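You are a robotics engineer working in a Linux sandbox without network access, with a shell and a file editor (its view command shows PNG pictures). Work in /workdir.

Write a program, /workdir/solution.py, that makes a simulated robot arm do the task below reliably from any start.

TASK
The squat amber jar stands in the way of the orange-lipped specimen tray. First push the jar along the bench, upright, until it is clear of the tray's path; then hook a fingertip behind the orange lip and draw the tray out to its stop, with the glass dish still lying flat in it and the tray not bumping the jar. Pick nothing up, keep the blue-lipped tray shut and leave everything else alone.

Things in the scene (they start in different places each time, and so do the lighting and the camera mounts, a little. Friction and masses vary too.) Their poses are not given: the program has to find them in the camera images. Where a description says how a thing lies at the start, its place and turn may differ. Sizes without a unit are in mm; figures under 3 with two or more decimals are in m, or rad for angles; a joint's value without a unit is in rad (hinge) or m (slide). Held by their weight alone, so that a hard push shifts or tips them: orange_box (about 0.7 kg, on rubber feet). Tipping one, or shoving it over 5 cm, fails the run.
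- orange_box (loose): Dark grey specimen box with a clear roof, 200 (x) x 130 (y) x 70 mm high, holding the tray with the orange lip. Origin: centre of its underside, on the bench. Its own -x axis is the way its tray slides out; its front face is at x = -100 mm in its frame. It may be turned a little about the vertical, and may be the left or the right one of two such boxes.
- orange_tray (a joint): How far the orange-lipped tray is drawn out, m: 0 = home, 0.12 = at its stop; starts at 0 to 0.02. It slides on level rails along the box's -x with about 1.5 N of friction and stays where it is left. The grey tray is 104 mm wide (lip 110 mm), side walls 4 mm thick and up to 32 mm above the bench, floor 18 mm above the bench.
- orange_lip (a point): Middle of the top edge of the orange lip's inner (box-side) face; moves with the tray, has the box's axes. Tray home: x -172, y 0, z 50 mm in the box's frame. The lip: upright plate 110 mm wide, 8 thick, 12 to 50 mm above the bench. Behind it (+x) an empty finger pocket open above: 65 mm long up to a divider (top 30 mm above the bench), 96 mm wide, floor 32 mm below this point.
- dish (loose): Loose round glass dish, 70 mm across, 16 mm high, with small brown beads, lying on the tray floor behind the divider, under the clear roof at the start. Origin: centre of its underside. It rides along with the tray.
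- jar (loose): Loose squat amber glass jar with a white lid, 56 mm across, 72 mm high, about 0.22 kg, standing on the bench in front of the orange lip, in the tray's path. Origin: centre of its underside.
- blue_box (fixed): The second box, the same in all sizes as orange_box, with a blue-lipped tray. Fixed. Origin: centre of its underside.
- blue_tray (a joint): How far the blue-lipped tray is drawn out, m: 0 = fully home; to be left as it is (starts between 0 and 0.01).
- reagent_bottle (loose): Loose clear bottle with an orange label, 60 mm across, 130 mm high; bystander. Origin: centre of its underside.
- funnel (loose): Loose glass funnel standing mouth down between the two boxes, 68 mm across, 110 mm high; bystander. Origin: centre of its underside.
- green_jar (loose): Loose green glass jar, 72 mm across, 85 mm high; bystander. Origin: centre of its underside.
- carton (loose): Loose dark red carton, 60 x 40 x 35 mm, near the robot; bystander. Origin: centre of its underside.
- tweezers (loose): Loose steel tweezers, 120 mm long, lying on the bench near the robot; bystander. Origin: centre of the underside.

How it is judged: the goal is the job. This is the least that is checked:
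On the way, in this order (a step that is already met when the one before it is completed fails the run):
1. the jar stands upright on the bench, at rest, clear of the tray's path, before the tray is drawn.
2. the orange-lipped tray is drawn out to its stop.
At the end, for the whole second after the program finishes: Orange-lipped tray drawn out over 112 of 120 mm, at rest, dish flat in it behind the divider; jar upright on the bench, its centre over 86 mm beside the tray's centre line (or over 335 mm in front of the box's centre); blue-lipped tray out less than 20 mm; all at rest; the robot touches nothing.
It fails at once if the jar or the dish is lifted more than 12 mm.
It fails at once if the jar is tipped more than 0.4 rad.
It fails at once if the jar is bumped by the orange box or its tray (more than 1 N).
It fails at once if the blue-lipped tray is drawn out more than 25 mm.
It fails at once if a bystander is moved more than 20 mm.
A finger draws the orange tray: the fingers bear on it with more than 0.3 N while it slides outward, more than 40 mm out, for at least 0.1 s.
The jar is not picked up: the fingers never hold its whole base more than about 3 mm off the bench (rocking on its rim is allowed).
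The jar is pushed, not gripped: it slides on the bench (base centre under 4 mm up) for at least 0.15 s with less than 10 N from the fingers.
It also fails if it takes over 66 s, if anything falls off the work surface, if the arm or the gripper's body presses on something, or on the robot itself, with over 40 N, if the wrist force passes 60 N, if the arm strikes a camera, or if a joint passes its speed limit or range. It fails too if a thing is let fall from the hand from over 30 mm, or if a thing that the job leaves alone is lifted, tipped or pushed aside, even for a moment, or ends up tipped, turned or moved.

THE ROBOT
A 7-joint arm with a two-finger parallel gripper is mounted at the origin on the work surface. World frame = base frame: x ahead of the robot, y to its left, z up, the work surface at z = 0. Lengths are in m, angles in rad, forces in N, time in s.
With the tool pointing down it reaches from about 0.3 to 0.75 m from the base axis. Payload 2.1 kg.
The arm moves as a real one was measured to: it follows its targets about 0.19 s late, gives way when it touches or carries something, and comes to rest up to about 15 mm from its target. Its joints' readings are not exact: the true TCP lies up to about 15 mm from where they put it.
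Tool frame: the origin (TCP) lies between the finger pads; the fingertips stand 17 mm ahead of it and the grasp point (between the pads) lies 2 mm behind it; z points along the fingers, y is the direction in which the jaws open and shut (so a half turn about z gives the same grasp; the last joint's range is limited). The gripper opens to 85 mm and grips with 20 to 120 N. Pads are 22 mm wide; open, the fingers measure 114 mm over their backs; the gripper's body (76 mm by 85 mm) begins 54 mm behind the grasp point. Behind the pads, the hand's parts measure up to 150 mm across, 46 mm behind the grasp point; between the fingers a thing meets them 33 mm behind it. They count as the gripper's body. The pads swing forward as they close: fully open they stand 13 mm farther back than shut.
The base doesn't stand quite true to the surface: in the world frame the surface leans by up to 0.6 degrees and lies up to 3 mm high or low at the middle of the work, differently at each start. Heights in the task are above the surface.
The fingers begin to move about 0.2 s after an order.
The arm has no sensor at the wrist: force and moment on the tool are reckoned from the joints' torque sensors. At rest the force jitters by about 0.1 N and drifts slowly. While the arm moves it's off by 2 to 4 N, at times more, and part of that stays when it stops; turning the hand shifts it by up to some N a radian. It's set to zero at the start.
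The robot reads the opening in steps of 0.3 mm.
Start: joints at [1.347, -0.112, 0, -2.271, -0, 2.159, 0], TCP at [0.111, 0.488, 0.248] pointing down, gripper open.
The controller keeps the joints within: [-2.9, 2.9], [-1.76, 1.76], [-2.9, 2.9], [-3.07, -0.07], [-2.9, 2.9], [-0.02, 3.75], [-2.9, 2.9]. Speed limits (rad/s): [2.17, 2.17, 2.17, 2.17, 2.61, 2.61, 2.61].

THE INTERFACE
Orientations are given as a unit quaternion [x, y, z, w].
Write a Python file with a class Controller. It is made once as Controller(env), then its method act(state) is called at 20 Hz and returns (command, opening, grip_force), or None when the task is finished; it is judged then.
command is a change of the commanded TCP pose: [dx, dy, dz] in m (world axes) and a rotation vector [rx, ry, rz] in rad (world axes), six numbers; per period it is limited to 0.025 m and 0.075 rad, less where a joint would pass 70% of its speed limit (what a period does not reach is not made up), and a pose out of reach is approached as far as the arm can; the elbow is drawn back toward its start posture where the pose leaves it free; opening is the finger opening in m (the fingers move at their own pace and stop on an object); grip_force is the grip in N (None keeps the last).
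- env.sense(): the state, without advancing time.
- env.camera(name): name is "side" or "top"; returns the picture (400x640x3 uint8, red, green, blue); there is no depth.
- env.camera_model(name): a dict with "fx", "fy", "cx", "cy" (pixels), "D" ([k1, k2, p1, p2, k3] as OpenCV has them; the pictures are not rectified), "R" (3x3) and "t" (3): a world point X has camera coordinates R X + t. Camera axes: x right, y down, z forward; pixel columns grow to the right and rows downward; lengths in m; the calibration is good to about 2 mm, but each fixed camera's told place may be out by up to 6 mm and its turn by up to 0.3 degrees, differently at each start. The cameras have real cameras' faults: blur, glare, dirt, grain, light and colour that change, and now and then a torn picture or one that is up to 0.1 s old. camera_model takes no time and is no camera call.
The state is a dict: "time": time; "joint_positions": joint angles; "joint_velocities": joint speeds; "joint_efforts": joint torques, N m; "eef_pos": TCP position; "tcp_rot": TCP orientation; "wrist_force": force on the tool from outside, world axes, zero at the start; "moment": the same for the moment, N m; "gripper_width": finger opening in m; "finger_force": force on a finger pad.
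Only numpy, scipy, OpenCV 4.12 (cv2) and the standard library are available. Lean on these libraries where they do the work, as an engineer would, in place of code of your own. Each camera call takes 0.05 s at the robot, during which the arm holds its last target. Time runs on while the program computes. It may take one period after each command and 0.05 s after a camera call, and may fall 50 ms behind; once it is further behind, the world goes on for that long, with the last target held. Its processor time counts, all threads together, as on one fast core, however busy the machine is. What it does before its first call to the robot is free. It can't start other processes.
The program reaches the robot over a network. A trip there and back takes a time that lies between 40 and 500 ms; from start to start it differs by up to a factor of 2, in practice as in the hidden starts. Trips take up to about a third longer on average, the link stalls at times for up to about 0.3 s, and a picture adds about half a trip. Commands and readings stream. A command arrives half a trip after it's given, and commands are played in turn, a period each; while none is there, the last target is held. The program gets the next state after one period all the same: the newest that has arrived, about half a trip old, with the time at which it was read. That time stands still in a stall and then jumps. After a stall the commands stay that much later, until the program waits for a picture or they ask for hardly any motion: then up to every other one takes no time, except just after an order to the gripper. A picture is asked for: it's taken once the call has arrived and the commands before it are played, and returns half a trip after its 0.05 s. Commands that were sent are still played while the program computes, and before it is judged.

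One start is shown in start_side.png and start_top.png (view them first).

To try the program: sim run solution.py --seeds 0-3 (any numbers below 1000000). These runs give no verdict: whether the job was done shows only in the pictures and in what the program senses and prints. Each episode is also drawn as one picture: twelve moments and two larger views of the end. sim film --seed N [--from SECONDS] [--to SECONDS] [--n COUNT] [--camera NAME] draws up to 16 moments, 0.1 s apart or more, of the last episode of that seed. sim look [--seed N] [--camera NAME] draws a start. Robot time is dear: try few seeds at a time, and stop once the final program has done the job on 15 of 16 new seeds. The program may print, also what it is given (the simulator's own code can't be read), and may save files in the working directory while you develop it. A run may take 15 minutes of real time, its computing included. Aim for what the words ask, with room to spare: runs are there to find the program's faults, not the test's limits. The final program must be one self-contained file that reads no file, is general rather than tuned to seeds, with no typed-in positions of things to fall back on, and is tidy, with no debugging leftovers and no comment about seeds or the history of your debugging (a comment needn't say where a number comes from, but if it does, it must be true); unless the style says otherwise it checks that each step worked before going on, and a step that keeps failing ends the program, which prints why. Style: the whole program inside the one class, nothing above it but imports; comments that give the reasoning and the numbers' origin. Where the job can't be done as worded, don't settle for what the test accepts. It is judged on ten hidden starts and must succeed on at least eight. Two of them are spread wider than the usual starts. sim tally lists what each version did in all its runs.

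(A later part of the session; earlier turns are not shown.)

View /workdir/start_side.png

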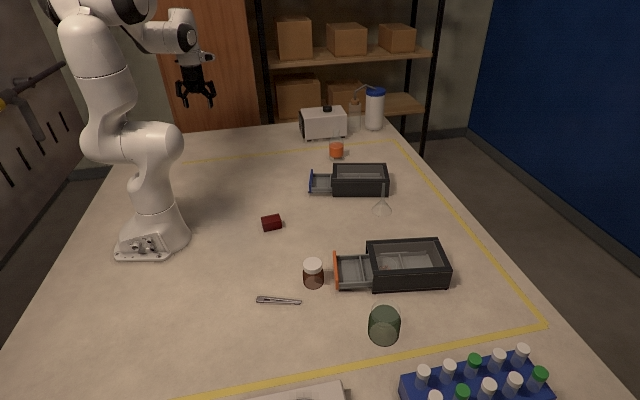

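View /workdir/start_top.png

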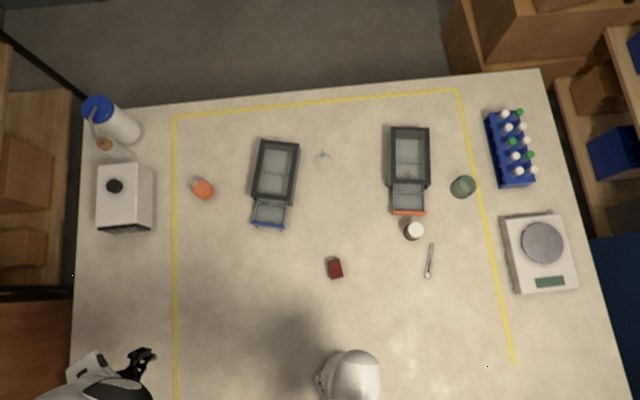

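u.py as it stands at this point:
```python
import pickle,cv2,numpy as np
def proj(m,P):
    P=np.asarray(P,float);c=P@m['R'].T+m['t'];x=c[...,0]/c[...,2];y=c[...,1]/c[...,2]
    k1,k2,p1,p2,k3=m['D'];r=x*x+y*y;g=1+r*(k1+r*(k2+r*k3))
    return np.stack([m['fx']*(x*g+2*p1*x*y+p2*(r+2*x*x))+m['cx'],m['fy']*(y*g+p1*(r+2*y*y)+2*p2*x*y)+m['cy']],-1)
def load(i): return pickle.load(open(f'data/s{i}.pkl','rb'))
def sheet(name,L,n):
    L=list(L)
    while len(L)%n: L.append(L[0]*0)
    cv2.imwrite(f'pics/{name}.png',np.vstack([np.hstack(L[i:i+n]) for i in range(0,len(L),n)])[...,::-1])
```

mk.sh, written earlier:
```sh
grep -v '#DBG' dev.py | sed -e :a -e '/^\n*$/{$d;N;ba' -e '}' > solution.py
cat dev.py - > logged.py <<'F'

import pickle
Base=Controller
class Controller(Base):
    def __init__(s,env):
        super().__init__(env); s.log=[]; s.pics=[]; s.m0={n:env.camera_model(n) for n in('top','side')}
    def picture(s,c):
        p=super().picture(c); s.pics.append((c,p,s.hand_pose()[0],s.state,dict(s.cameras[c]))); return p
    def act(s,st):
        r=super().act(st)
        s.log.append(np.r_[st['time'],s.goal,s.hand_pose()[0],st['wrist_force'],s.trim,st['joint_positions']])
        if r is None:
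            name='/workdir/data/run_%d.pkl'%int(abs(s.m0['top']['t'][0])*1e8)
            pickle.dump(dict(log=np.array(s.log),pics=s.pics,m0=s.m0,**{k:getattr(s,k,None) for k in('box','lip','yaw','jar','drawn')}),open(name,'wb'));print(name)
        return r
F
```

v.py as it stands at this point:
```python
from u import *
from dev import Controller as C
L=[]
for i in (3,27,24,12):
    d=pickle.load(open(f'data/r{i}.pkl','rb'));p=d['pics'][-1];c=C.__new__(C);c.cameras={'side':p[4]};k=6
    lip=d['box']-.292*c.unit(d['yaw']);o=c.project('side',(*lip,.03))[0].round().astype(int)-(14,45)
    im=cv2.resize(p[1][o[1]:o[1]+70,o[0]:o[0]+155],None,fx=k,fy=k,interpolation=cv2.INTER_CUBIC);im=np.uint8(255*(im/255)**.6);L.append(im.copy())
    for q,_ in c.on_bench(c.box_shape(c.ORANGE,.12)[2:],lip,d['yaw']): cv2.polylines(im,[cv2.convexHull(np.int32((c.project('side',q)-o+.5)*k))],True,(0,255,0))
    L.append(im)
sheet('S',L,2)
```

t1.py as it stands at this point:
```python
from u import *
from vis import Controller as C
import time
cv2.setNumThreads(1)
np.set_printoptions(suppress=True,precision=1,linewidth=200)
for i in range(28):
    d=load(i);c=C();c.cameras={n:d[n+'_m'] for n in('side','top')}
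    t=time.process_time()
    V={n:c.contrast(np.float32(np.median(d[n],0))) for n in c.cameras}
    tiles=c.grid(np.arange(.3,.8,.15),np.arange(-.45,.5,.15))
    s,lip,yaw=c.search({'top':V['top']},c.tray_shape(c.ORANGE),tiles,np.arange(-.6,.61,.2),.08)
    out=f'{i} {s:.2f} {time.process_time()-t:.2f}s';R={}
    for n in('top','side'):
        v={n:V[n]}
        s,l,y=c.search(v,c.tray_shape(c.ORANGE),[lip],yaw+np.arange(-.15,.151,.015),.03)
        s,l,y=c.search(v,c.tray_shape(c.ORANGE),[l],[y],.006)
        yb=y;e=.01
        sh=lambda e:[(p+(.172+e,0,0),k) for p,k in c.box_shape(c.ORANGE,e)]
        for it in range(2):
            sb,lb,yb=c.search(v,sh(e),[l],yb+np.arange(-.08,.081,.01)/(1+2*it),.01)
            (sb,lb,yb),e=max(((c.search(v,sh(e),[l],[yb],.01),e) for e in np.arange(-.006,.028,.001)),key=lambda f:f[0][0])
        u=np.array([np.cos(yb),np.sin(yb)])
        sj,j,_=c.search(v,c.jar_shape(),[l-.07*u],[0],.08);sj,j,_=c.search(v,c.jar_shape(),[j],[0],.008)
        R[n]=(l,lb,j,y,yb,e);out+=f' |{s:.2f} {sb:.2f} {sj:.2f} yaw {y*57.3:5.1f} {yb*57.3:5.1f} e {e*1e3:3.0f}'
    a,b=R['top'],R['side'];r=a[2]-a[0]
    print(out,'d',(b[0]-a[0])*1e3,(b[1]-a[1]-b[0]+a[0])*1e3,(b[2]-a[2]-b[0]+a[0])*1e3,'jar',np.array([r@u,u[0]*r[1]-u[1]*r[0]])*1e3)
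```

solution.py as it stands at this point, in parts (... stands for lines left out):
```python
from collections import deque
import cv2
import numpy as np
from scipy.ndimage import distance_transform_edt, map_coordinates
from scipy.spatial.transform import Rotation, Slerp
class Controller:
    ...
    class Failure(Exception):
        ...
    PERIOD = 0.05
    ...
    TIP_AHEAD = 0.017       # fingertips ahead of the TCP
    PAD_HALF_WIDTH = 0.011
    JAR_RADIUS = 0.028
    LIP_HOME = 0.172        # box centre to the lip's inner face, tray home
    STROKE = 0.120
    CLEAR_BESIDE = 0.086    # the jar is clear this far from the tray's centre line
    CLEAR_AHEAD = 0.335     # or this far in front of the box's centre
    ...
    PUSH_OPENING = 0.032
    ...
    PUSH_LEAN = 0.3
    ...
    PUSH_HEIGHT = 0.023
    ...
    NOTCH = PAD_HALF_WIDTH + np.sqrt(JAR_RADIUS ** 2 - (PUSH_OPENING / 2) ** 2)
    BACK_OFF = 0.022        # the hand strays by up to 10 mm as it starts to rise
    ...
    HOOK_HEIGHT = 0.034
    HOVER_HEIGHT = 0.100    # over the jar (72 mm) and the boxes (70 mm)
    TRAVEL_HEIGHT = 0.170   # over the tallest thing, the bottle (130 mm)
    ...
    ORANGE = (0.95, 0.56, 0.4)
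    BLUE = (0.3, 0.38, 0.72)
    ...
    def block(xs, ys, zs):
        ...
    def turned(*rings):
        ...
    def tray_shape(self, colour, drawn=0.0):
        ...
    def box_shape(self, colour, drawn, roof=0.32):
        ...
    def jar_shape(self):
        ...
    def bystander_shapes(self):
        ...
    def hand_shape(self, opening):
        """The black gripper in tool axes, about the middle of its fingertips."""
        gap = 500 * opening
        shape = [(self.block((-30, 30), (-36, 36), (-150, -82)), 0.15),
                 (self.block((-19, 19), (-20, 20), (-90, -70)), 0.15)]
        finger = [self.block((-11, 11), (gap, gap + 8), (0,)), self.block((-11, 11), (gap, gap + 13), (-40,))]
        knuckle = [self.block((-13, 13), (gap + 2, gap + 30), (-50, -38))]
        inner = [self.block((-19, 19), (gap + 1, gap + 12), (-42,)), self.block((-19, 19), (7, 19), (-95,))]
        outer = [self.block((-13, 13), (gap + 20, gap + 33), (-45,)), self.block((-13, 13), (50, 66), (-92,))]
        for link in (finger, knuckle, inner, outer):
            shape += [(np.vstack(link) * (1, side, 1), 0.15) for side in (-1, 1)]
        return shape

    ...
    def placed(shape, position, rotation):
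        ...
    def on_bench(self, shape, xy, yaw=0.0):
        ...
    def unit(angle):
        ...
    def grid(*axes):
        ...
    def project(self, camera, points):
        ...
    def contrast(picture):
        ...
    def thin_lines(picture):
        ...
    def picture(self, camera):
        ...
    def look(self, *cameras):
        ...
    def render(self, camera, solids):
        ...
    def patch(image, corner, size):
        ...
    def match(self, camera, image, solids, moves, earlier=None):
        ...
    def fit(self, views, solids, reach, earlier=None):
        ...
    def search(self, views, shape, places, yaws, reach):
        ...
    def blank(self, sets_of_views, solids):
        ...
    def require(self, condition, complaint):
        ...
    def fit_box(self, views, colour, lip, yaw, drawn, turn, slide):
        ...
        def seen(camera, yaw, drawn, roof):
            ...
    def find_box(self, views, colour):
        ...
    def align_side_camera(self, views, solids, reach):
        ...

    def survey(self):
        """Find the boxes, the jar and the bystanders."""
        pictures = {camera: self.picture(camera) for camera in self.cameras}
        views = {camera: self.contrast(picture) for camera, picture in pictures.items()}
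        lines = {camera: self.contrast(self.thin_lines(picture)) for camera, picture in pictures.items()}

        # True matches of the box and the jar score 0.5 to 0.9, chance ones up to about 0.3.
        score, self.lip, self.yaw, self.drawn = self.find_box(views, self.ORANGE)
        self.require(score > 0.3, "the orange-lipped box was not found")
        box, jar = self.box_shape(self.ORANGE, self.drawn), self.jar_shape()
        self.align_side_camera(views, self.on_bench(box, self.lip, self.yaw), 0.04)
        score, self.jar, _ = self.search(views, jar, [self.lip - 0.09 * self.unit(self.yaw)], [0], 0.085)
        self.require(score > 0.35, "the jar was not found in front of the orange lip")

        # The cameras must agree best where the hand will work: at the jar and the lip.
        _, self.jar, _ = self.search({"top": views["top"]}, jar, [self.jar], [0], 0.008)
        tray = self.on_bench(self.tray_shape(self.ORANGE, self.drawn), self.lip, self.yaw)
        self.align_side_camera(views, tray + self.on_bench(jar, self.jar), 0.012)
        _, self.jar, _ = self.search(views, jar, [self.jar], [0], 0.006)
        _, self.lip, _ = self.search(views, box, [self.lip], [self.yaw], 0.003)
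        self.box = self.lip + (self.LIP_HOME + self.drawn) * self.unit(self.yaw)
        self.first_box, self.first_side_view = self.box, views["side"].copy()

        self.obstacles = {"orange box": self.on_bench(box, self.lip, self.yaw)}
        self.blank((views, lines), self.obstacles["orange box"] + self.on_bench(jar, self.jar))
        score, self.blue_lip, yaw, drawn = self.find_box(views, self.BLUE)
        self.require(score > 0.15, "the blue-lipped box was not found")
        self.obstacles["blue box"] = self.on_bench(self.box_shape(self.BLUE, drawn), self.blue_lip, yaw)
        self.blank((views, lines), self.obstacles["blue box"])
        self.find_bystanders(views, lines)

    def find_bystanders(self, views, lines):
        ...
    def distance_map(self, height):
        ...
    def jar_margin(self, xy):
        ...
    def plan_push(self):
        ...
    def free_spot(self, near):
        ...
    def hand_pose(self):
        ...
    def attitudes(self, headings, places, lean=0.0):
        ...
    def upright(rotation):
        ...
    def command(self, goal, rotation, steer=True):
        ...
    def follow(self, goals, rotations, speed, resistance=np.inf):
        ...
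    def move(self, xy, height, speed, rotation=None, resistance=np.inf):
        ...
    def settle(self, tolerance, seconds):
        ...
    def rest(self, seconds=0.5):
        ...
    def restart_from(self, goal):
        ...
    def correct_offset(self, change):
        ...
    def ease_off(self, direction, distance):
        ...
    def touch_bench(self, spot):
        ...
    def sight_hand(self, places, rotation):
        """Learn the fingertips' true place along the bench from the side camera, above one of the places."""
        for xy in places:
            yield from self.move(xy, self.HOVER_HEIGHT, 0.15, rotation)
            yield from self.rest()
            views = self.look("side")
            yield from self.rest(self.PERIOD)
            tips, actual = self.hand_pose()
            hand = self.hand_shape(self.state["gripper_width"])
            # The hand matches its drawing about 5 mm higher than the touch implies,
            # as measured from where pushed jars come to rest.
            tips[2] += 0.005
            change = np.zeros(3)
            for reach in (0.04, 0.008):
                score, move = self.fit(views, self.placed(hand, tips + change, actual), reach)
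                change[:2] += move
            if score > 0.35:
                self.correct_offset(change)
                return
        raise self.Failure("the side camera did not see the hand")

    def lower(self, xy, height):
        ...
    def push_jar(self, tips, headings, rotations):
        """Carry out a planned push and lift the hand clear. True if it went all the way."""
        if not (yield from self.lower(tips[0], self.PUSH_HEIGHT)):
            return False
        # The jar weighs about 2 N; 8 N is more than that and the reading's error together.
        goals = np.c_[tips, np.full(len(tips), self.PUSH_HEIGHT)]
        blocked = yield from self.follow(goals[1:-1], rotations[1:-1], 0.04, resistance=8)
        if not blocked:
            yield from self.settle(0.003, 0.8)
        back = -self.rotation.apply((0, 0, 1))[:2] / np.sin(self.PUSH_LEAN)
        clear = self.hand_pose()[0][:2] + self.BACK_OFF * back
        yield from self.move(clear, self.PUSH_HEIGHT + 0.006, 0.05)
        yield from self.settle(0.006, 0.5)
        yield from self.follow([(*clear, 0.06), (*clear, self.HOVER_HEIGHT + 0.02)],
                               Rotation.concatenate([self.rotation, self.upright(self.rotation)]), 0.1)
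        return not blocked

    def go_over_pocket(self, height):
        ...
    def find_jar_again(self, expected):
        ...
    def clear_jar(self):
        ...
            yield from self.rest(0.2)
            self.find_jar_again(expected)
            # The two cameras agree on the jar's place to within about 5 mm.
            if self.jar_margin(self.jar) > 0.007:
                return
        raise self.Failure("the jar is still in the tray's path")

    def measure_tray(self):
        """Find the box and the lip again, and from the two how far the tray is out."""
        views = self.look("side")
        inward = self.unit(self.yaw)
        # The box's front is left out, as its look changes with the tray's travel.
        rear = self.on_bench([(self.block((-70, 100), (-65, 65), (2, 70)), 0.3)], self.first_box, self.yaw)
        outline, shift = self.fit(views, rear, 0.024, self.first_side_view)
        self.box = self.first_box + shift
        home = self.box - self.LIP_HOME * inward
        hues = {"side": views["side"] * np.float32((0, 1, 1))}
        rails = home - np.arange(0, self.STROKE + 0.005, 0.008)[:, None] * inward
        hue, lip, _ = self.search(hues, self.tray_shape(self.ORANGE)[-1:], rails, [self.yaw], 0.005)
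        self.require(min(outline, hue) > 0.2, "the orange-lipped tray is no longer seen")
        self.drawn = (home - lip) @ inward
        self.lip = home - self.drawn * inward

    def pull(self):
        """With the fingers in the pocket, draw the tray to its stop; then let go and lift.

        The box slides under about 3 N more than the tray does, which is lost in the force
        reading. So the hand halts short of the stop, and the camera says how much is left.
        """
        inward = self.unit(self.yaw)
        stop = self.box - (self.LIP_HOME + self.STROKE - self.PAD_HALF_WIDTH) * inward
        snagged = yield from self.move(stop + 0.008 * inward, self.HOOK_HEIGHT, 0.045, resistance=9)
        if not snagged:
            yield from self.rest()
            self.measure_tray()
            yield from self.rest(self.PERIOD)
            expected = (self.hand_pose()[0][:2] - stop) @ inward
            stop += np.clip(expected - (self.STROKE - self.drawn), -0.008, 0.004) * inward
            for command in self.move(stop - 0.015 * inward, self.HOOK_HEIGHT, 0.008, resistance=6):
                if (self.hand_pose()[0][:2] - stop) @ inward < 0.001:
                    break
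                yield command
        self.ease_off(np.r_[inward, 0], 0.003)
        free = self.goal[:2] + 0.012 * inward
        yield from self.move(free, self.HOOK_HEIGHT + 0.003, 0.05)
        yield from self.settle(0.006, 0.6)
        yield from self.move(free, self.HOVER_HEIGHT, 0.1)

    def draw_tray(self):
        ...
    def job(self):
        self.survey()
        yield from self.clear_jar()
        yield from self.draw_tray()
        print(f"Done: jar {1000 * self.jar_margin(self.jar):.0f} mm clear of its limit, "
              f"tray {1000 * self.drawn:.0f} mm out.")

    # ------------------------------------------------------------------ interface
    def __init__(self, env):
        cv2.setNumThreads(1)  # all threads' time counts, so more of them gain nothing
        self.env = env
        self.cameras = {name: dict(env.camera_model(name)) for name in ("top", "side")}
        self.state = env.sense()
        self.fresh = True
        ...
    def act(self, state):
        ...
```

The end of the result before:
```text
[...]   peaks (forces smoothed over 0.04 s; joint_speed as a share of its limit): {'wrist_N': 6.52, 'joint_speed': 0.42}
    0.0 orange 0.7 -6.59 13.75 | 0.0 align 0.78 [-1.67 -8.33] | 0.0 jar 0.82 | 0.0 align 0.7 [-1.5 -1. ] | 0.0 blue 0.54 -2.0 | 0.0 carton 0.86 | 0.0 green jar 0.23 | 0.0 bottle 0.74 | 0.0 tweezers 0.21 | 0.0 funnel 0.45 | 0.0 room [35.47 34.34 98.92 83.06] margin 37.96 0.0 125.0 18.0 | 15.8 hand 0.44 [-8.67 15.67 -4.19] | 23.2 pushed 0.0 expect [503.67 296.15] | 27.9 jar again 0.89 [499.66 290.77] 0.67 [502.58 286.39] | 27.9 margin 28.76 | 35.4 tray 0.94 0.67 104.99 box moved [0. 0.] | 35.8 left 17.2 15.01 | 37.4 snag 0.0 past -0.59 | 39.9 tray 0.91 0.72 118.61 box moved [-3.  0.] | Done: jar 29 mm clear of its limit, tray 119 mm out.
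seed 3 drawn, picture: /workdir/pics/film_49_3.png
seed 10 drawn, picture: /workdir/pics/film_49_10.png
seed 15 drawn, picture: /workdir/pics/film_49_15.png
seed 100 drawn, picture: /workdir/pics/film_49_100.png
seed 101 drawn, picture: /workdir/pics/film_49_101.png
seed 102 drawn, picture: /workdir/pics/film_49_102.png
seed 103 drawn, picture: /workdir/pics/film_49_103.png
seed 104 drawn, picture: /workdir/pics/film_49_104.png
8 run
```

```bash
cd /workdir; cat > v.py <<'E'
from u import *
from dev import Controller as C
from scipy.spatial.transform import Rotation as R
L=[]
for i in (3,15,100,101,102,103,104,27):
    d=pickle.load(open(f'data/r{i}.pkl','rb'));p=d['pics'][2];c=C.__new__(C);c.cameras={'side':p[4]};k=6
    t=p[2]+(0,0,.005);r=R.from_quat(p[3]['tcp_rot']);h=c.hand_shape(p[3]['gripper_width']);v={'side':c.contrast(p[1])}
    for re in(.04,.008): s,m=c.fit(v,c.placed(h,t,r),re);t=t+(*m,0)
    o=c.project('side',t)[0].round().astype(int)-(37,55)
    im=cv2.resize(p[1][o[1]:o[1]+70,o[0]:o[0]+75],None,fx=k,fy=k,interpolation=cv2.INTER_CUBIC);im=np.uint8(255*(im/255)**.7);cv2.putText(im,f'{i} {s:.2f}',(5,20),0,.7,(255,255,0));L.append(im.copy())
    M=np.zeros(im.shape[:2],np.uint8)
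    for q,_ in c.placed(h,t,r): cv2.fillConvexPoly(M,cv2.convexHull(np.int32((c.project('side',q)-o+.5)*k)),1)
    cv2.drawContours(im,cv2.findContours(M,cv2.RETR_LIST,1)[0],-1,(0,255,0));L.append(im)
sheet('S',L,4)
E
python3 v.py
```

View /workdir/pics/S.png

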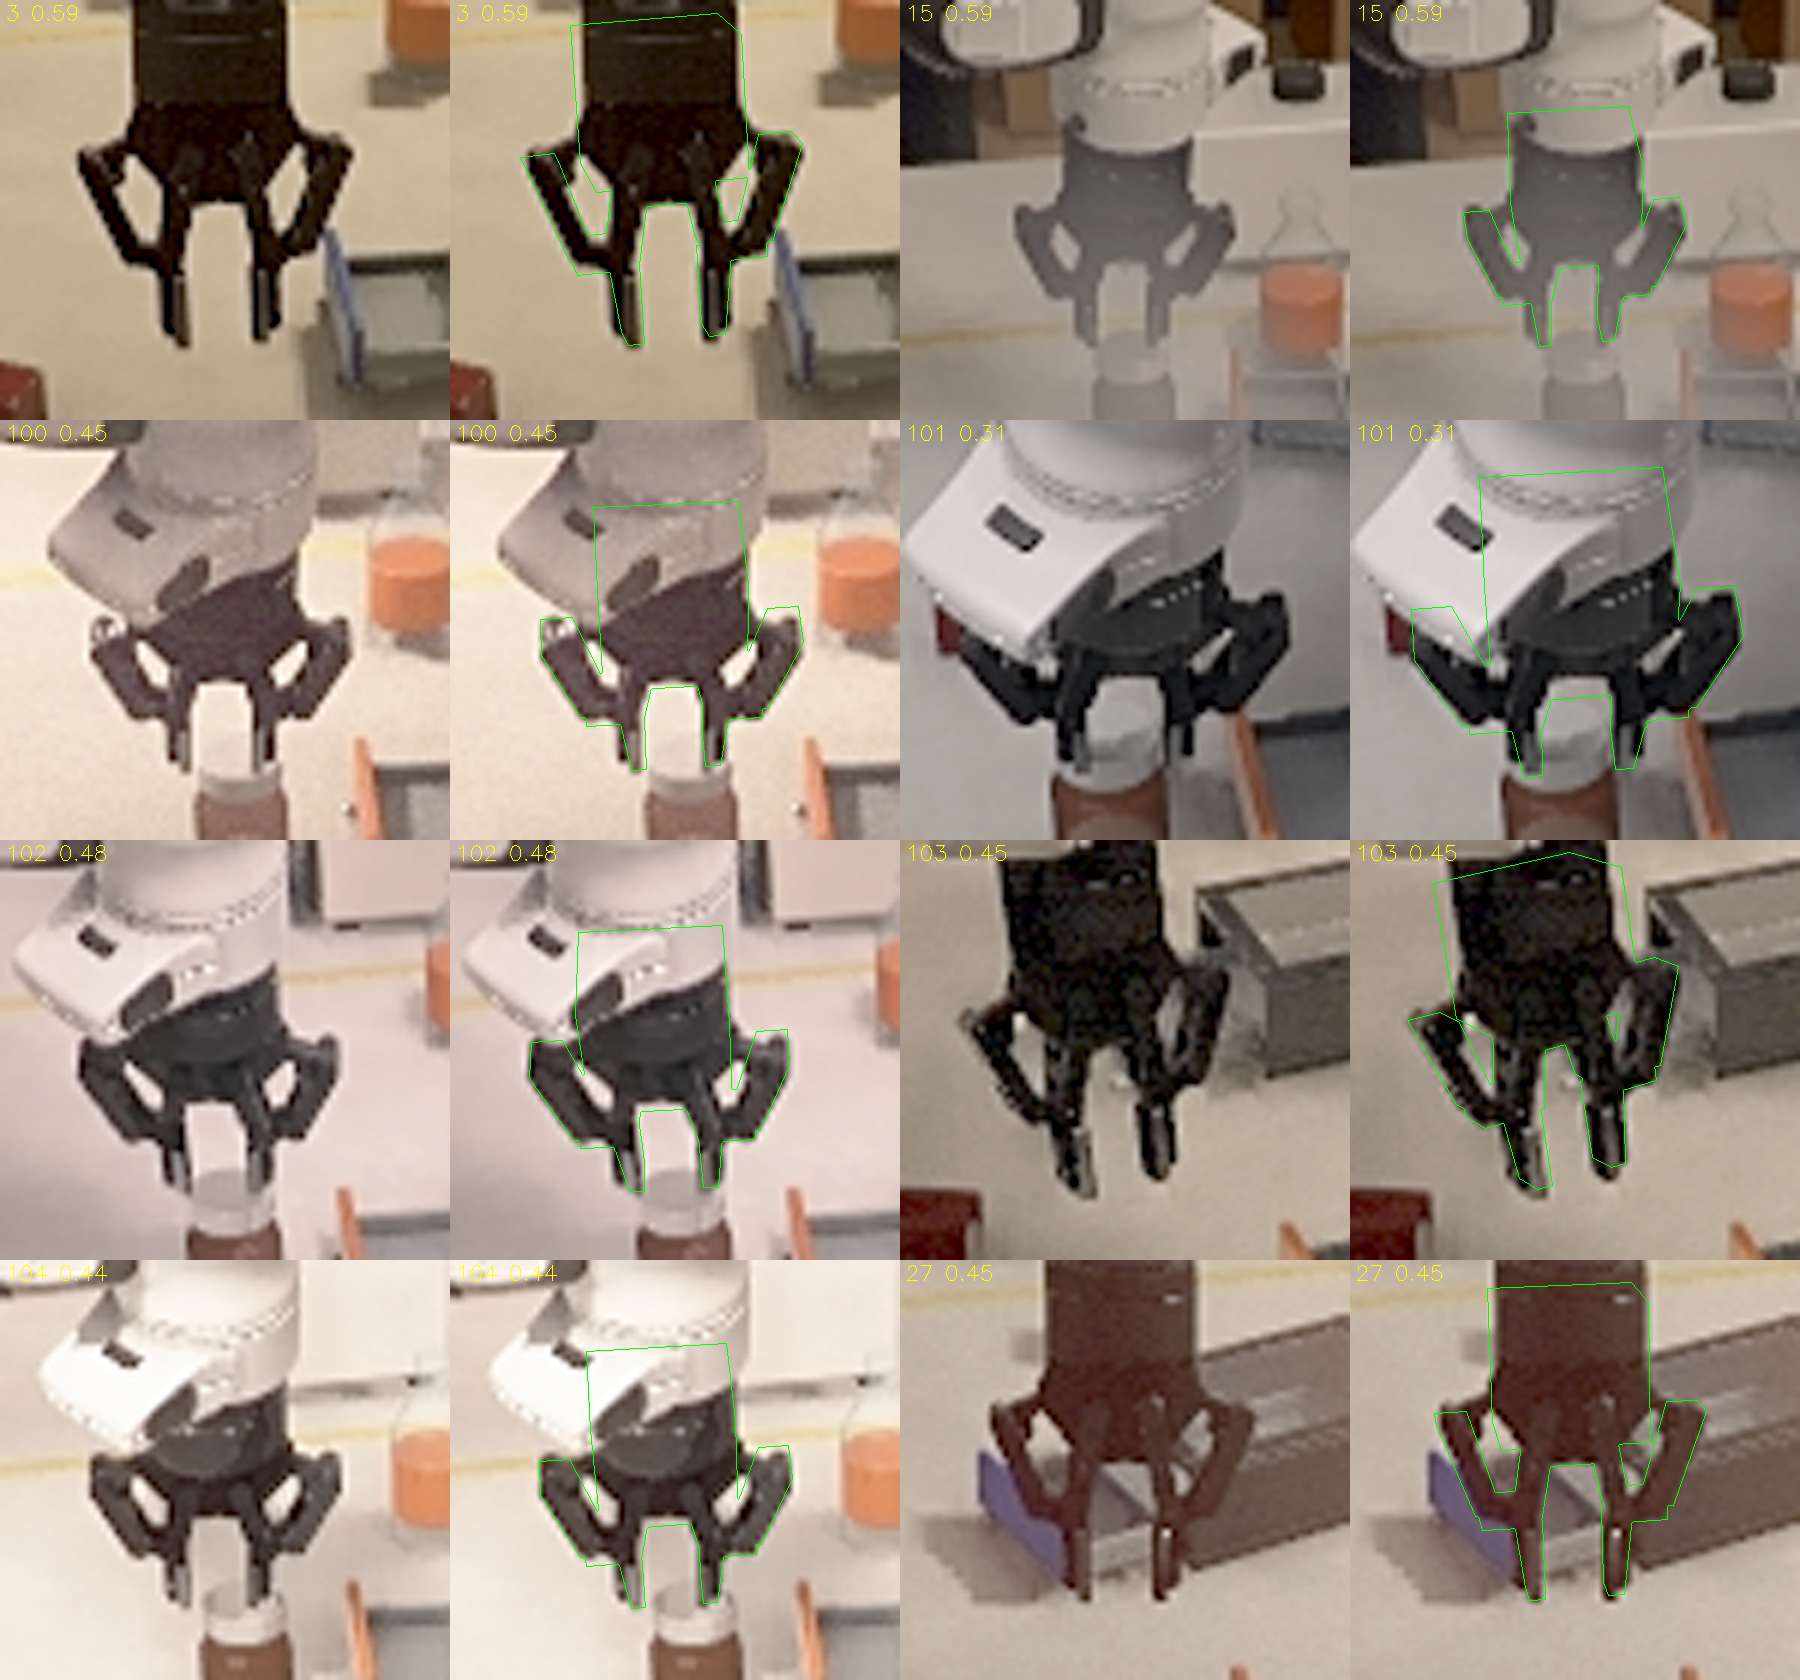

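```bash
cd /workdir; cat > t4.py <<'E'
from u import *
from dev import Controller as C
from scipy.spatial.transform import Rotation as R
from multiprocessing import Pool
cv2.setNumThreads(1)
np.set_printoptions(suppress=True,precision=1,linewidth=200)
B=C.block
def hand(p,o):
    g=500*o
    sh=[(np.vstack([C.turned((p['by'],-p['bt']),(p['by'],-p['bz'])),B((-p['px'],p['px']),(-18,18),(-p['pz'],))]),.15)]
    L=[[B((-11,11),(g,g+p['f0']),(0,)),B((-11,11),(g,g+p['f1']),(-40,))],[B((-13,13),(g+2,g+p['ky']),(-p['k1'],-p['k0']))],
    [B((-19,19),(g+p['i0'],g+p['i1']),(-p['iz'],)),B((-19,19),(7,19),(-95,))],[B((-13,13),(g+p['o0'],g+p['o1']),(-p['oz'],)),B((-13,13),(p['o2'],p['o3']),(-p['oz2'],))],
    [B((-10,10),(30,56),(-p['d0'],-p['d1']))]]
    for l in L: sh+=[(np.vstack(l)*(1,s,1),.15) for s in(-1,1)]
    return sh
p=dict(by=37,bt=130,bz=105,px=15,pz=72,f0=10,f1=13,ky=27,k1=46,k0=38,i0=3,i1=12,iz=42,o0=22,o1=31,oz=42,o2=50,o3=66,oz2=88,d0=88,d1=95)
D=[]
for i in(0,1,3,10,12,14,15,16,24,27,100,101,102,103,104):
    d=pickle.load(open(f'data/r{i}.pkl','rb'));n=3 if i==101 else 2;q=d['pics'][n];c=C.__new__(C);c.cameras={'side':q[4]}
    v={'side':c.contrast(q[1])};r=R.from_quat(q[3]['tcp_rot']);o=q[3]['gripper_width'];t=q[2]+(0,0,.005)
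    for re in(.04,.008): t=t+(*c.fit(v,c.placed(c.hand_shape(o),t,r),re)[1],0)
    D.append([c,v,t,r,o])
def F(p): return [c.fit(v,c.placed(hand(p,o),t,r),.012) for c,v,t,r,o in D]
def f(p): return np.mean([a[0] for a in F(p)])
with Pool(4) as Q:
  for it in range(5):
    for k in p:
        c=[{**p,k:p[k]+a} for a in(0,-1,1,-2,2,-4,4,7)];r=Q.map(f,c);p=c[int(np.argmax(r))]
print(p)
for i,(a,b) in zip((0,1,3,10,12,14,15,16,24,27,100,101,102,103,104),F(p)): print(i,round(float(a),2),b*1e3)
E
OMP_NUM_THREADS=1 OPENBLAS_NUM_THREADS=1 python3 t4.py
```

```text
{'by': 40, 'bt': 110, 'bz': 96, 'px': 13, 'pz': 69, 'f0': 11, 'f1': 15, 'ky': 19, 'k1': 45, 'k0': 39, 'i0': 4, 'i1': 12, 'iz': 41, 'o0': 20, 'o1': 30, 'oz': 42, 'o2': 50, 'o3': 66, 'oz2': 91, 'd0': 95, 'd1': 94}
0 0.7 [ 0. -2.]
1 0.69 [ 0. -2.]
3 0.78 [-0.5 -2.5]
10 0.76 [-1.  -1.5]
12 0.71 [-1. -2.]
14 0.63 [-0.5 -3. ]
15 0.74 [-1.   1.5]
16 0.71 [-0.5 -1. ]
24 0.75 [ 0. -2.]
27 0.6 [-0.5  0. ]
100 0.67 [-1.  -4.5]
101 0.42 [0.5 0.5]
102 0.67 [-1.5 -2. ]
103 0.66 [-0.5 -7. ]
104 0.7 [-1.  1.]
```

```bash
cd /workdir; python3 - <<'E'
s=open('dev.py').read()
def cut(a,b,new):
    global s
    i=s.index(a);j=s.index(b,i);s=s[:i]+new+s[j:]
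def rep(a,b):
    global s
    assert a in s,a
    s=s.replace(a,b)
cut('        """The black gripper in tool',"            shape += [",'''        """The black gripper's lower part in tool axes, about the middle of its fingertips."""
        gap = 500 * opening
        palm = [self.turned((40, -110), (40, -96)), self.block((-13, 13), (-18, 18), (-69,))]
        finger = [self.block((-11, 11), (gap, gap + 11), (0,)), self.block((-11, 11), (gap, gap + 15), (-40,))]
        knuckle = [self.block((-13, 13), (gap + 2, gap + 19), (-45, -39))]
        inner = [self.block((-19, 19), (gap + 4, gap + 12), (-41,)), self.block((-19, 19), (7, 19), (-95,))]
        outer = [self.block((-13, 13), (gap + 20, gap + 30), (-42,)), self.block((-13, 13), (50, 66), (-91,))]
        crank = [self.block((-10, 10), (30, 56), (-95, -94))]
        shape = [(np.vstack(palm), 0.15)]
        for link in (finger, knuckle, inner, outer, crank):
''')
rep("about 5 mm higher","about 7 mm higher");rep("tips[2] += 0.005","tips[2] += 0.007")
rep("            if score > 0.35:\n                self.correct_offset","            if score > 0.33:\n                self.correct_offset")
cut('        hues = {"side": views',"        self.note('tray'",'''        hue, lip = self.find_lip(views["side"], home - np.arange(0, self.STROKE + 0.005, 0.008)[:, None] * inward)
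        # Only the lip's travel since the first picture is used, which cancels this view's bias.
        lip += self.first_lip - self.find_lip(self.first_side_view, [self.first_lip])[1]
''')
rep("    def measure_tray",'''    def find_lip(self, side_view, places):
        """(Score, place) of the orange lip, by its hue, near any of the places."""
        hues = {"side": side_view * np.float32((0, 1, 1))}
        return self.search(hues, self.tray_shape(self.ORANGE)[-1:], places, [self.yaw], 0.005)[:2]

    def measure_tray''')
rep('self.first_box, self.first_side_view = self.box, views','self.first_box, self.first_lip, self.first_side_view = self.box, self.lip, views')
cut('        print(f"Done',"    # ------------------------------------------------------------------ interface",'''        print(f"Done: jar {1000 * self.jar_margin(self.jar):.0f} mm clear of its limit, "
              f"tray {1000 * self.drawn:.0f} mm out, "
              f"box shifted {1000 * np.linalg.norm(self.box - self.first_box):.0f} mm.")

''')
rep('''lift the hand clear. True if it went all the way."""
        if not (yield from self.lower(tips[0], self.PUSH_HEIGHT)):
            return False''','''lift the hand clear; break off if something is in the way."""
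        if not (yield from self.lower(tips[0], self.PUSH_HEIGHT)):
            return''')
rep("        return not blocked\n","")
rep("            self.note('LANDED')  #DBG\n",'            print("The fingers came down on something; lifting again.")\n')
rep('''        if not blocked:
            yield from self.settle(0.003, 0.8)''','''        if blocked:
            print("The push met a resistance; backing off.")
        else:
            yield from self.settle(0.003, 0.8)''')
rep('''        if not snagged:
''','''        if snagged:
            print("The pull met a resistance; backing off.")
        else:
''')
rep("score 0.5 to 0.9, chance","score about 0.45 to 0.9, chance")
rep('''            stop += np.clip(''','''            # The correction is bounded, so that a bad picture cannot make the hand drag the box far.
            stop += np.clip(''')
open('dev.py','w').write(s)
E
sh mk.sh; awk 'length>120' solution.py; sed -n '/# -* planning/,$p' solution.py; sim run solution.py --seeds 200-205
```

```text
    # ------------------------------------------------------------------ planning
    def distance_map(self, height):
        """A function from bench points to their distance from all that stands above the height."""
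        cell, count = 0.002, 400
        origin = self.jar - cell * count / 2
        free = np.ones((count, count), np.uint8)
        for solids in self.obstacles.values():
            for points, _ in solids:
                if points[:, 2].max() > height:
                    cv2.fillConvexPoly(free, cv2.convexHull(np.int32(np.round((points[:, :2] - origin) / cell))), 0)
        if free.all():
            return lambda xy: np.ones(xy.shape[:-1])
        signed = cell * (distance_transform_edt(free) - distance_transform_edt(1 - free)).T
        return lambda xy: map_coordinates(signed, np.moveaxis((xy - origin) / cell, -1, 0), order=1, mode="nearest")

    def jar_margin(self, xy):
        """How far a jar at xy is beyond the nearest limit of the tray's path."""
        beside = np.abs((xy - self.box) @ self.unit(self.yaw + np.pi / 2))
        ahead = (self.box - xy) @ self.unit(self.yaw)
        return np.maximum(beside - self.CLEAR_BESIDE, ahead - self.CLEAR_AHEAD)

    def plan_push(self):
        """Choose the arc with the most room: (fingertip places, headings, jar's last place).

        The first and last places are short of the jar: there the fingers come down and go up.
        """
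        start, bend, length, gap = self.grid(np.radians(np.arange(0, 360, 6)), np.linspace(-1.5, 1.5, 13),
                                             np.arange(0.02, 0.21, 0.015), (0.01, 0.018)).T[..., None]
        count = 12
        headings = start + bend * np.linspace(0, 1, count + 1)
        steps = self.unit((headings[:, 1:] + headings[:, :-1]) / 2) * length[..., None] / count
        jars = self.jar + np.cumsum(np.pad(steps, ((0, 0), (1, 0), (0, 0))), 1)
        margin = self.jar_margin(jars[:, -1])
        useful = (margin > 0.012) & (margin < 0.05)
        headings, jars, margin, bend, length, gap = (a[useful] for a in (headings, jars, margin, bend, length, gap))
        headings, jars = (np.concatenate([a[:, :1], a, a[:, -1:]], 1) for a in (headings, jars))
        tips = jars - self.NOTCH * self.unit(headings)
        tips[:, 0] -= gap * self.unit(headings[:, 0])
        tips[:, -1] -= self.BACK_OFF * self.unit(headings[:, -1])

        # Room along each arc: for the jar, then for slices of the leaning hand, each
        # given by its height above the fingertips, half thickness and half width.
        rooms = [self.distance_map(0)(jars) - self.JAR_RADIUS]
        along, across = self.unit(headings), self.unit(headings + np.pi / 2)
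        for rise, thickness, width in ((0, 0.013, 0.029), (0.03, 0.02, 0.05), (0.055, 0.035, 0.066)):
            distance = self.distance_map(self.PUSH_HEIGHT + rise)
            outline = self.grid((-thickness, thickness), (-width, 0, width)) - (rise * np.tan(self.PUSH_LEAN), 0)
            rooms.append(np.min([distance(tips + a * along + b * across) for a, b in outline], 0))
        rooms.append(np.linalg.norm(tips, axis=2) - 0.27)  # the arm reaches in to about 0.3 m

        # Risk falls off over 5 mm, about the error of seeing and steering together.
        # Among safe arcs the short, straight ones win.
        risks = np.exp(-np.array(rooms) / 0.005)
        cost = (risks.max(2) + risks.mean(2)).sum(0) + np.exp((0.008 - margin) / 0.005)
        cost += (0.5 * np.exp(-gap / 0.005) + 0.05 * np.abs(bend) + 0.7 * length)[:, 0]
        # The glass funnel is easily missed, so its side, toward the blue box, is second choice.
        cost += 0.06 * ((jars[:, -1, 1] > self.lip[1]) == (self.blue_lip[1] > self.lip[1]))
        best = cost.argmin()
        self.require(risks[:, best].max() < 1, "there is no free way to push the jar")
        return tips[best], headings[best], jars[best, -1]

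    def free_spot(self, near):
        """The nearest place to touch the bench: 65 mm free around the fingertips, 90 mm around the knuckles."""
        spots = self.jar + self.grid(np.linspace(-0.16, 0.02, 19), np.linspace(-0.22, 0.22, 45))
        to_tall = np.minimum(self.distance_map(0.02)(spots), np.linalg.norm(spots - self.jar, axis=1) - self.JAR_RADIUS)
        lack = np.maximum(0.065 - self.distance_map(0)(spots), 0.09 - to_tall).clip(0)
        # Close to its base the arm is folded almost to the elbow's limit, and stiffer.
        cramped = (0.39 - np.linalg.norm(spots, axis=1)).clip(0)
        return spots[np.argmin(np.linalg.norm(spots - near, axis=1) + 20 * lack + 60 * cramped ** 2)]

    # ------------------------------------------------------------------ moving
    # Goals are places of the middle of the fingertips, in the cameras' frame, with heights above the bench.
    def hand_pose(self):
        """Fingertip place and hand rotation, from the newest reading."""
        rotation = Rotation.from_quat(self.state["tcp_rot"])
        return self.state["eef_pos"] + rotation.apply((0, 0, self.TIP_AHEAD)) + self.offset, rotation

    def attitudes(self, headings, places, lean=0.0):
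        """Hand rotations with the jaws across the headings and the fingertips leading by lean.

        Of the two rotations half a turn apart this takes the one that keeps the last joint
        nearer mid-range. As measured, a sideways lean turns that joint by about 2.3 times as much.
        """
        relative = np.arctan2(places[:, 1], places[:, 0]) - headings
        joint = relative + 2.3 * lean * np.sin(relative)
        k = round((joint.min() + joint.max()) / 2 / np.pi)
        pointing_down = Rotation.from_euler("X", np.pi)
        return Rotation.from_euler("ZYZ", [(heading, -lean, k * np.pi) for heading in headings]) * pointing_down

    @staticmethod
    def upright(rotation):
        """The rotation without its lean. Leaning while high up or near the base makes the elbow swing."""
        x, y, _ = rotation.apply((1, 0, 0))
        return Rotation.from_euler("ZX", (np.arctan2(y, x), np.pi))

    def command(self, goal, rotation, steer=True):
        """One period's command toward a goal.

        Joint friction leaves the arm some 5 mm off its target, so a trim integrates the
        error. It is taken to the nearest of the goals of 0.2 to 0.6 s ago, which keeps
        the lag of the arm and the network out of it.
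        """
        self.goal, self.rotation = np.array(goal), rotation
        self.recent_goals.append(self.goal)
        if steer and self.fresh:
            errors = np.array(self.recent_goals)[:-4] - self.hand_pose()[0]
            error = errors[np.linalg.norm(errors, axis=1).argmin()]
            self.trim = np.clip(self.trim + 0.1 * np.clip(error, -0.006, 0.006), -0.015, 0.015)
        target = self.goal + self.trim - self.offset - rotation.apply((0, 0, self.TIP_AHEAD))
        change = np.r_[target - self.target, (rotation * self.target_rotation.inv()).as_rotvec()]
        self.target, self.target_rotation = target, rotation
        return change, self.opening, 20

    def follow(self, goals, rotations, speed, resistance=np.inf):
        """Go through the goals at a speed, with soft ends. True if a resistance stopped the hand.

        The force reading drifts by several N, so a resistance is a rise, against the
        direction of travel, over what was read 0.4 to 1 s before.
        """
        goals = np.vstack([self.goal, goals])
        rotations = Rotation.concatenate([self.rotation, rotations])
        turns = (rotations[1:] * rotations[:-1].inv()).magnitude()
        # Turning at 1 rad/s keeps the joints under the controller's cap of 70 % of their speed limits.
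        durations = np.maximum(np.linalg.norm(np.diff(goals, axis=0), axis=1) / speed, turns / 1.0) + 1e-3
        knots = np.r_[0, np.cumsum(durations)]
        fast = speed > 0.1
        pace = np.convolve(np.ones(int(np.ceil(knots[-1] / self.PERIOD))), np.ones(10 if fast else 5))
        slerp = Slerp(knots, rotations)
        for t in knots[-1] * (np.cumsum(pace) / pace.sum()):
            goal = np.array([np.interp(t, knots, axis) for axis in goals.T])
            rise = self.forces[-1] - np.median(np.array(self.forces)[:12], 0)
            if rise @ (self.goal - goal) > resistance * (np.linalg.norm(self.goal - goal) + 1e-9):
                return True
            if fast:
                self.trim = 0.9 * self.trim  # the friction it made up for belonged to the last stretch
            yield self.command(goal, slerp(t), steer=not fast)
        return False

    def move(self, xy, height, speed, rotation=None, resistance=np.inf):
        rotation = self.rotation if rotation is None else rotation
        return (yield from self.follow([(*xy, height)], rotation, speed, resistance))

    def settle(self, tolerance, seconds):
        """Hold the goal until the fingertips are that near it, or the time is up."""
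        for _ in range(round(seconds / self.PERIOD)):
            if np.linalg.norm(self.hand_pose()[0] - self.goal) < tolerance:
                break
            yield self.command(self.goal, self.rotation)

    def rest(self, seconds=0.5):
        """Let the arm come to a standstill, so that a picture and a reading show the same pose."""
        for _ in range(round(seconds / self.PERIOD)):
            yield self.command(self.goal, self.rotation, steer=False)

    def restart_from(self, goal):
        self.goal = goal
        self.recent_goals = deque([goal] * 13, maxlen=13)

    def correct_offset(self, change):
        """The fingertips are this much further than thought. The arm stays where it is."""
        self.offset = self.offset + change
        self.restart_from(self.goal + change)

    def ease_off(self, direction, distance):
        """Take the load off a contact at once: put the target that far back from where the hand is."""
        self.trim = self.trim - direction * (self.trim @ direction)
        self.restart_from(self.goal + direction * ((self.hand_pose()[0] - self.goal) @ direction + distance))

    # ------------------------------------------------------------------ the steps
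    def touch_bench(self, spot):
        """Learn the fingertips' true height from a light touch on the bare bench."""
        # The readings may be 15 mm out and the bench about 5 mm.
        doubt = 0.022
        for _ in range(2):
            yield from self.move(spot, doubt + 0.012, 0.15)
            yield from self.move(spot, doubt, 0.04)
            yield from self.settle(0.004, 0.8)
            # The arm answers 0.4 s late and yields about 3 N per mm, so 9 mm/s makes a touch of some 10 N.
            touched = yield from self.move(spot, -doubt - 0.006, 0.009, resistance=4)
            height = self.hand_pose()[0][2]
            self.ease_off(np.array((0, 0, 1)), 0.01)
            if touched and abs(height) < doubt - 0.002:
                self.correct_offset(np.array((0, 0, -height)))
                return
        raise self.Failure("the fingertips did not feel the bench")

    def sight_hand(self, places, rotation):
        """Learn the fingertips' true place along the bench from the side camera, above one of the places."""
        for xy in places:
            yield from self.move(xy, self.HOVER_HEIGHT, 0.15, rotation)
            yield from self.rest()
            views = self.look("side")
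            yield from self.rest(self.PERIOD)
            tips, actual = self.hand_pose()
            hand = self.hand_shape(self.state["gripper_width"])
            # The hand matches its drawing about 7 mm higher than the touch implies,
            # as measured from where pushed jars come to rest.
            tips[2] += 0.007
            change = np.zeros(3)
            for reach in (0.04, 0.008):
                score, move = self.fit(views, self.placed(hand, tips + change, actual), reach)
                change[:2] += move
            if score > 0.33:
                self.correct_offset(change)
                return
        raise self.Failure("the side camera did not see the hand")

    def lower(self, xy, height):
        """Come straight down to a height. False, and back up again, if the fingers land on something."""
        yield from self.move(xy, self.HOVER_HEIGHT - 0.012, 0.06)
        yield from self.settle(0.003, 2.5)
        self.require(np.linalg.norm(self.hand_pose()[0] - self.goal) < 0.009, "the arm does not reach its goal")
        if (yield from self.move(xy, height, 0.04, resistance=7)):
            print("The fingers came down on something; lifting again.")
            self.ease_off(np.array((0, 0, 1)), 0.01)
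            yield from self.move(xy, self.HOVER_HEIGHT, 0.1)
            return False
        yield from self.settle(0.0025, 0.8)
        return True

    def push_jar(self, tips, headings, rotations):
        """Carry out a planned push and lift the hand clear; break off if something is in the way."""
        if not (yield from self.lower(tips[0], self.PUSH_HEIGHT)):
            return
        # The jar weighs about 2 N; 8 N is more than that and the reading's error together.
        goals = np.c_[tips, np.full(len(tips), self.PUSH_HEIGHT)]
        blocked = yield from self.follow(goals[1:-1], rotations[1:-1], 0.04, resistance=8)
        if blocked:
            print("The push met a resistance; backing off.")
        else:
            yield from self.settle(0.003, 0.8)
        back = -self.rotation.apply((0, 0, 1))[:2] / np.sin(self.PUSH_LEAN)
        clear = self.hand_pose()[0][:2] + self.BACK_OFF * back
        yield from self.move(clear, self.PUSH_HEIGHT + 0.006, 0.05)
        yield from self.settle(0.006, 0.5)
        yield from self.follow([(*clear, 0.06), (*clear, self.HOVER_HEIGHT + 0.02)],
                               Rotation.concatenate([self.rotation, self.upright(self.rotation)]), 0.1)

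    def go_over_pocket(self, height):
        """Shut the fingers and hold them upright, side by side along the lip, above the pocket."""
        # The 22 mm pads in the middle of the 65 mm pocket have about 20 mm to spare each way.
        pocket = self.lip + 0.031 * self.unit(self.yaw)
        self.opening = 0.0
        yield from self.move(pocket, height, 0.2, self.attitudes(np.array([self.yaw]), pocket[None])[0])
        return pocket

    def find_jar_again(self, expected):
        """Look for the upright jar from where it stood to where it should be; the arm may hide one view."""
        places = np.linspace(self.jar, expected, 3)
        found = [self.search({camera: image}, self.jar_shape(), places, [0], 0.035)
                 for camera, image in self.look("side", "top").items()]
        score, self.jar, _ = max(found, key=lambda f: f[0])
        self.require(score > 0.4, "the jar is not seen standing upright after the push")

    def clear_jar(self):
        """Push the jar until the cameras see it upright and clear. There is time for two pushes."""
        for attempt in range(2):
            tips, headings, expected = self.plan_push()
            rotations = self.attitudes(headings, tips, self.PUSH_LEAN)
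            upright = self.upright(rotations[0])
            self.opening = self.PUSH_OPENING
            if attempt == 0:
                spot = self.free_spot(tips[0])
                yield from self.move(spot, self.TRAVEL_HEIGHT, 0.3, upright)
                yield from self.touch_bench(spot)
                yield from self.move(spot, self.HOVER_HEIGHT + 0.02, 0.15)
            else:
                yield from self.move(tips[0], self.TRAVEL_HEIGHT, 0.2, upright)
            yield from self.sight_hand([tips[0], tips[len(tips) // 2], tips[-1]], rotations[0])
            yield from self.push_jar(tips, headings, rotations)
            yield from self.go_over_pocket(self.TRAVEL_HEIGHT)
            yield from self.rest(0.2)
            self.find_jar_again(expected)
            # The two cameras agree on the jar's place to within about 5 mm.
            if self.jar_margin(self.jar) > 0.007:
                return
        raise self.Failure("the jar is still in the tray's path")

    def find_lip(self, side_view, places):
        """(Score, place) of the orange lip, by its hue, near any of the places."""
        hues = {"side": side_view * np.float32((0, 1, 1))}
        return self.search(hues, self.tray_shape(self.ORANGE)[-1:], places, [self.yaw], 0.005)[:2]

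    def measure_tray(self):
        """Find the box and the lip again, and from the two how far the tray is out."""
        views = self.look("side")
        inward = self.unit(self.yaw)
        # The box's front is left out, as its look changes with the tray's travel.
        rear = self.on_bench([(self.block((-70, 100), (-65, 65), (2, 70)), 0.3)], self.first_box, self.yaw)
        outline, shift = self.fit(views, rear, 0.024, self.first_side_view)
        self.box = self.first_box + shift
        home = self.box - self.LIP_HOME * inward
        hue, lip = self.find_lip(views["side"], home - np.arange(0, self.STROKE + 0.005, 0.008)[:, None] * inward)
        # Only the lip's travel since the first picture is used, which cancels this view's bias.
        lip += self.first_lip - self.find_lip(self.first_side_view, [self.first_lip])[1]
        self.require(min(outline, hue) > 0.2, "the orange-lipped tray is no longer seen")
        self.drawn = (home - lip) @ inward
        self.lip = home - self.drawn * inward

    def pull(self):
        """With the fingers in the pocket, draw the tray to its stop; then let go and lift.

        The box slides under about 3 N more than the tray does, which is lost in the force
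        reading. So the hand halts short of the stop, and the camera says how much is left.
        """
        inward = self.unit(self.yaw)
        stop = self.box - (self.LIP_HOME + self.STROKE - self.PAD_HALF_WIDTH) * inward
        snagged = yield from self.move(stop + 0.008 * inward, self.HOOK_HEIGHT, 0.045, resistance=9)
        if snagged:
            print("The pull met a resistance; backing off.")
        else:
            yield from self.rest()
            self.measure_tray()
            yield from self.rest(self.PERIOD)
            expected = (self.hand_pose()[0][:2] - stop) @ inward
            # The correction is bounded, so that a bad picture cannot make the hand drag the box far.
            stop += np.clip(expected - (self.STROKE - self.drawn), -0.008, 0.004) * inward
            for command in self.move(stop - 0.015 * inward, self.HOOK_HEIGHT, 0.008, resistance=6):
                if (self.hand_pose()[0][:2] - stop) @ inward < 0.001:
                    break
                yield command
        self.ease_off(np.r_[inward, 0], 0.003)
        free = self.goal[:2] + 0.012 * inward
        yield from self.move(free, self.HOOK_HEIGHT + 0.003, 0.05)
        yield from self.settle(0.006, 0.6)
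        yield from self.move(free, self.HOVER_HEIGHT, 0.1)

    def draw_tray(self):
        """Draw the tray until the side camera sees it at its stop. There is time for two pulls."""
        for _ in range(2):
            pocket = yield from self.go_over_pocket(self.HOVER_HEIGHT)
            if (yield from self.lower(pocket, self.HOOK_HEIGHT)):
                yield from self.pull()
            yield from self.move(self.goal[:2], self.TRAVEL_HEIGHT, 0.2)
            yield from self.rest(0.3)
            self.measure_tray()
            # The reading is good to a few mm. A box that has begun to follow also shows
            # that the stop is reached, and another pull would only drag it further.
            followed = (self.first_box - self.box) @ self.unit(self.yaw) > 0.0025
            if self.drawn > self.STROKE - (0.008 if followed else 0.004):
                return
            if followed:
                break
        raise self.Failure(f"the tray is only {1000 * self.drawn:.0f} mm out")

    def job(self):
        self.survey()
        yield from self.clear_jar()
        yield from self.draw_tray()
        print(f"Done: jar {1000 * self.jar_margin(self.jar):.0f} mm clear of its limit, "
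              f"tray {1000 * self.drawn:.0f} mm out, "
              f"box shifted {1000 * np.linalg.norm(self.box - self.first_box):.0f} mm.")

    # ------------------------------------------------------------------ interface
    def __init__(self, env):
        cv2.setNumThreads(1)  # all threads' time counts, so more of them gain nothing
        self.env = env
        self.cameras = {name: dict(env.camera_model(name)) for name in ("top", "side")}
        self.state = env.sense()
        self.fresh = True
        self.forces = deque([np.array(self.state["wrist_force"])] * 20, maxlen=20)
        self.offset = np.zeros(3)  # true fingertip place less the reported one
        self.trim = np.zeros(3)
        self.opening = self.PUSH_OPENING
        tips, self.rotation = self.hand_pose()
        self.restart_from(tips)
        self.target, self.target_rotation = np.array(self.state["eef_pos"]), self.rotation
        self.steps = self.job()

    def act(self, state):
        self.fresh = state["time"] > self.state["time"]  # false while the link stalls
        self.state = state
        self.forces.append(np.array(state["wrist_force"]))
        try:
            return next(self.steps, None)
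        except self.Failure as failure:
            print(f"Stopped: {failure}.")
            return None
seed 200: ran (41.35 s, 3.51 s of it while the program computed)
  peaks (forces smoothed over 0.04 s; joint_speed as a share of its limit): {'wrist_N': 7.01, 'joint_speed': 0.37}
  printed:
    Done: jar 33 mm clear of its limit, tray 119 mm out, box shifted 5 mm.
seed 201: ran (43.43 s, 3.38 s of it while the program computed)
  peaks (forces smoothed over 0.04 s; joint_speed as a share of its limit): {'wrist_N': 5.66, 'joint_speed': 0.42}
  printed:
    Done: jar 42 mm clear of its limit, tray 119 mm out, box shifted 1 mm.
seed 202: ran (42.19 s, 3.68 s of it while the program computed)
  peaks (forces smoothed over 0.04 s; joint_speed as a share of its limit): {'wrist_N': 7.16, 'joint_speed': 0.42}
  printed:
    Done: jar 41 mm clear of its limit, tray 119 mm out, box shifted 3 mm.
seed 203: ran (42.35 s, 3.5 s of it while the program computed)
  peaks (forces smoothed over 0.04 s; joint_speed as a share of its limit): {'wrist_N': 7.26, 'joint_speed': 0.43}
  printed:
    Done: jar 41 mm clear of its limit, tray 122 mm out, box shifted 0 mm.
seed 204: ran (38.81 s, 3.4 s of it while the program computed)
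  peaks (forces smoothed over 0.04 s; joint_speed as a share of its limit): {'wrist_N': 6.43, 'joint_speed': 0.34}
  printed:
    Done: jar 41 mm clear of its limit, tray 120 mm out, box shifted 1 mm.
seed 205: ran (39.08 s, 3.42 s of it while the program computed)
  peaks (forces smoothed over 0.04 s; joint_speed as a share of its limit): {'wrist_N': 6.86, 'joint_speed': 0.37}
  printed:
    Done: jar 46 mm clear of its limit, tray 120 mm out, box shifted 1 mm.
seed 200 drawn, picture: /workdir/pics/film_55_200.png
seed 201 drawn, picture: /workdir/pics/film_55_201.png
seed 202 drawn, picture: /workdir/pics/film_55_202.png
seed 203 drawn, picture: /workdir/pics/film_55_203.png
seed 204 drawn, picture: /workdir/pics/film_55_204.png
seed 205 drawn, picture: /workdir/pics/film_55_205.png
6 run
```

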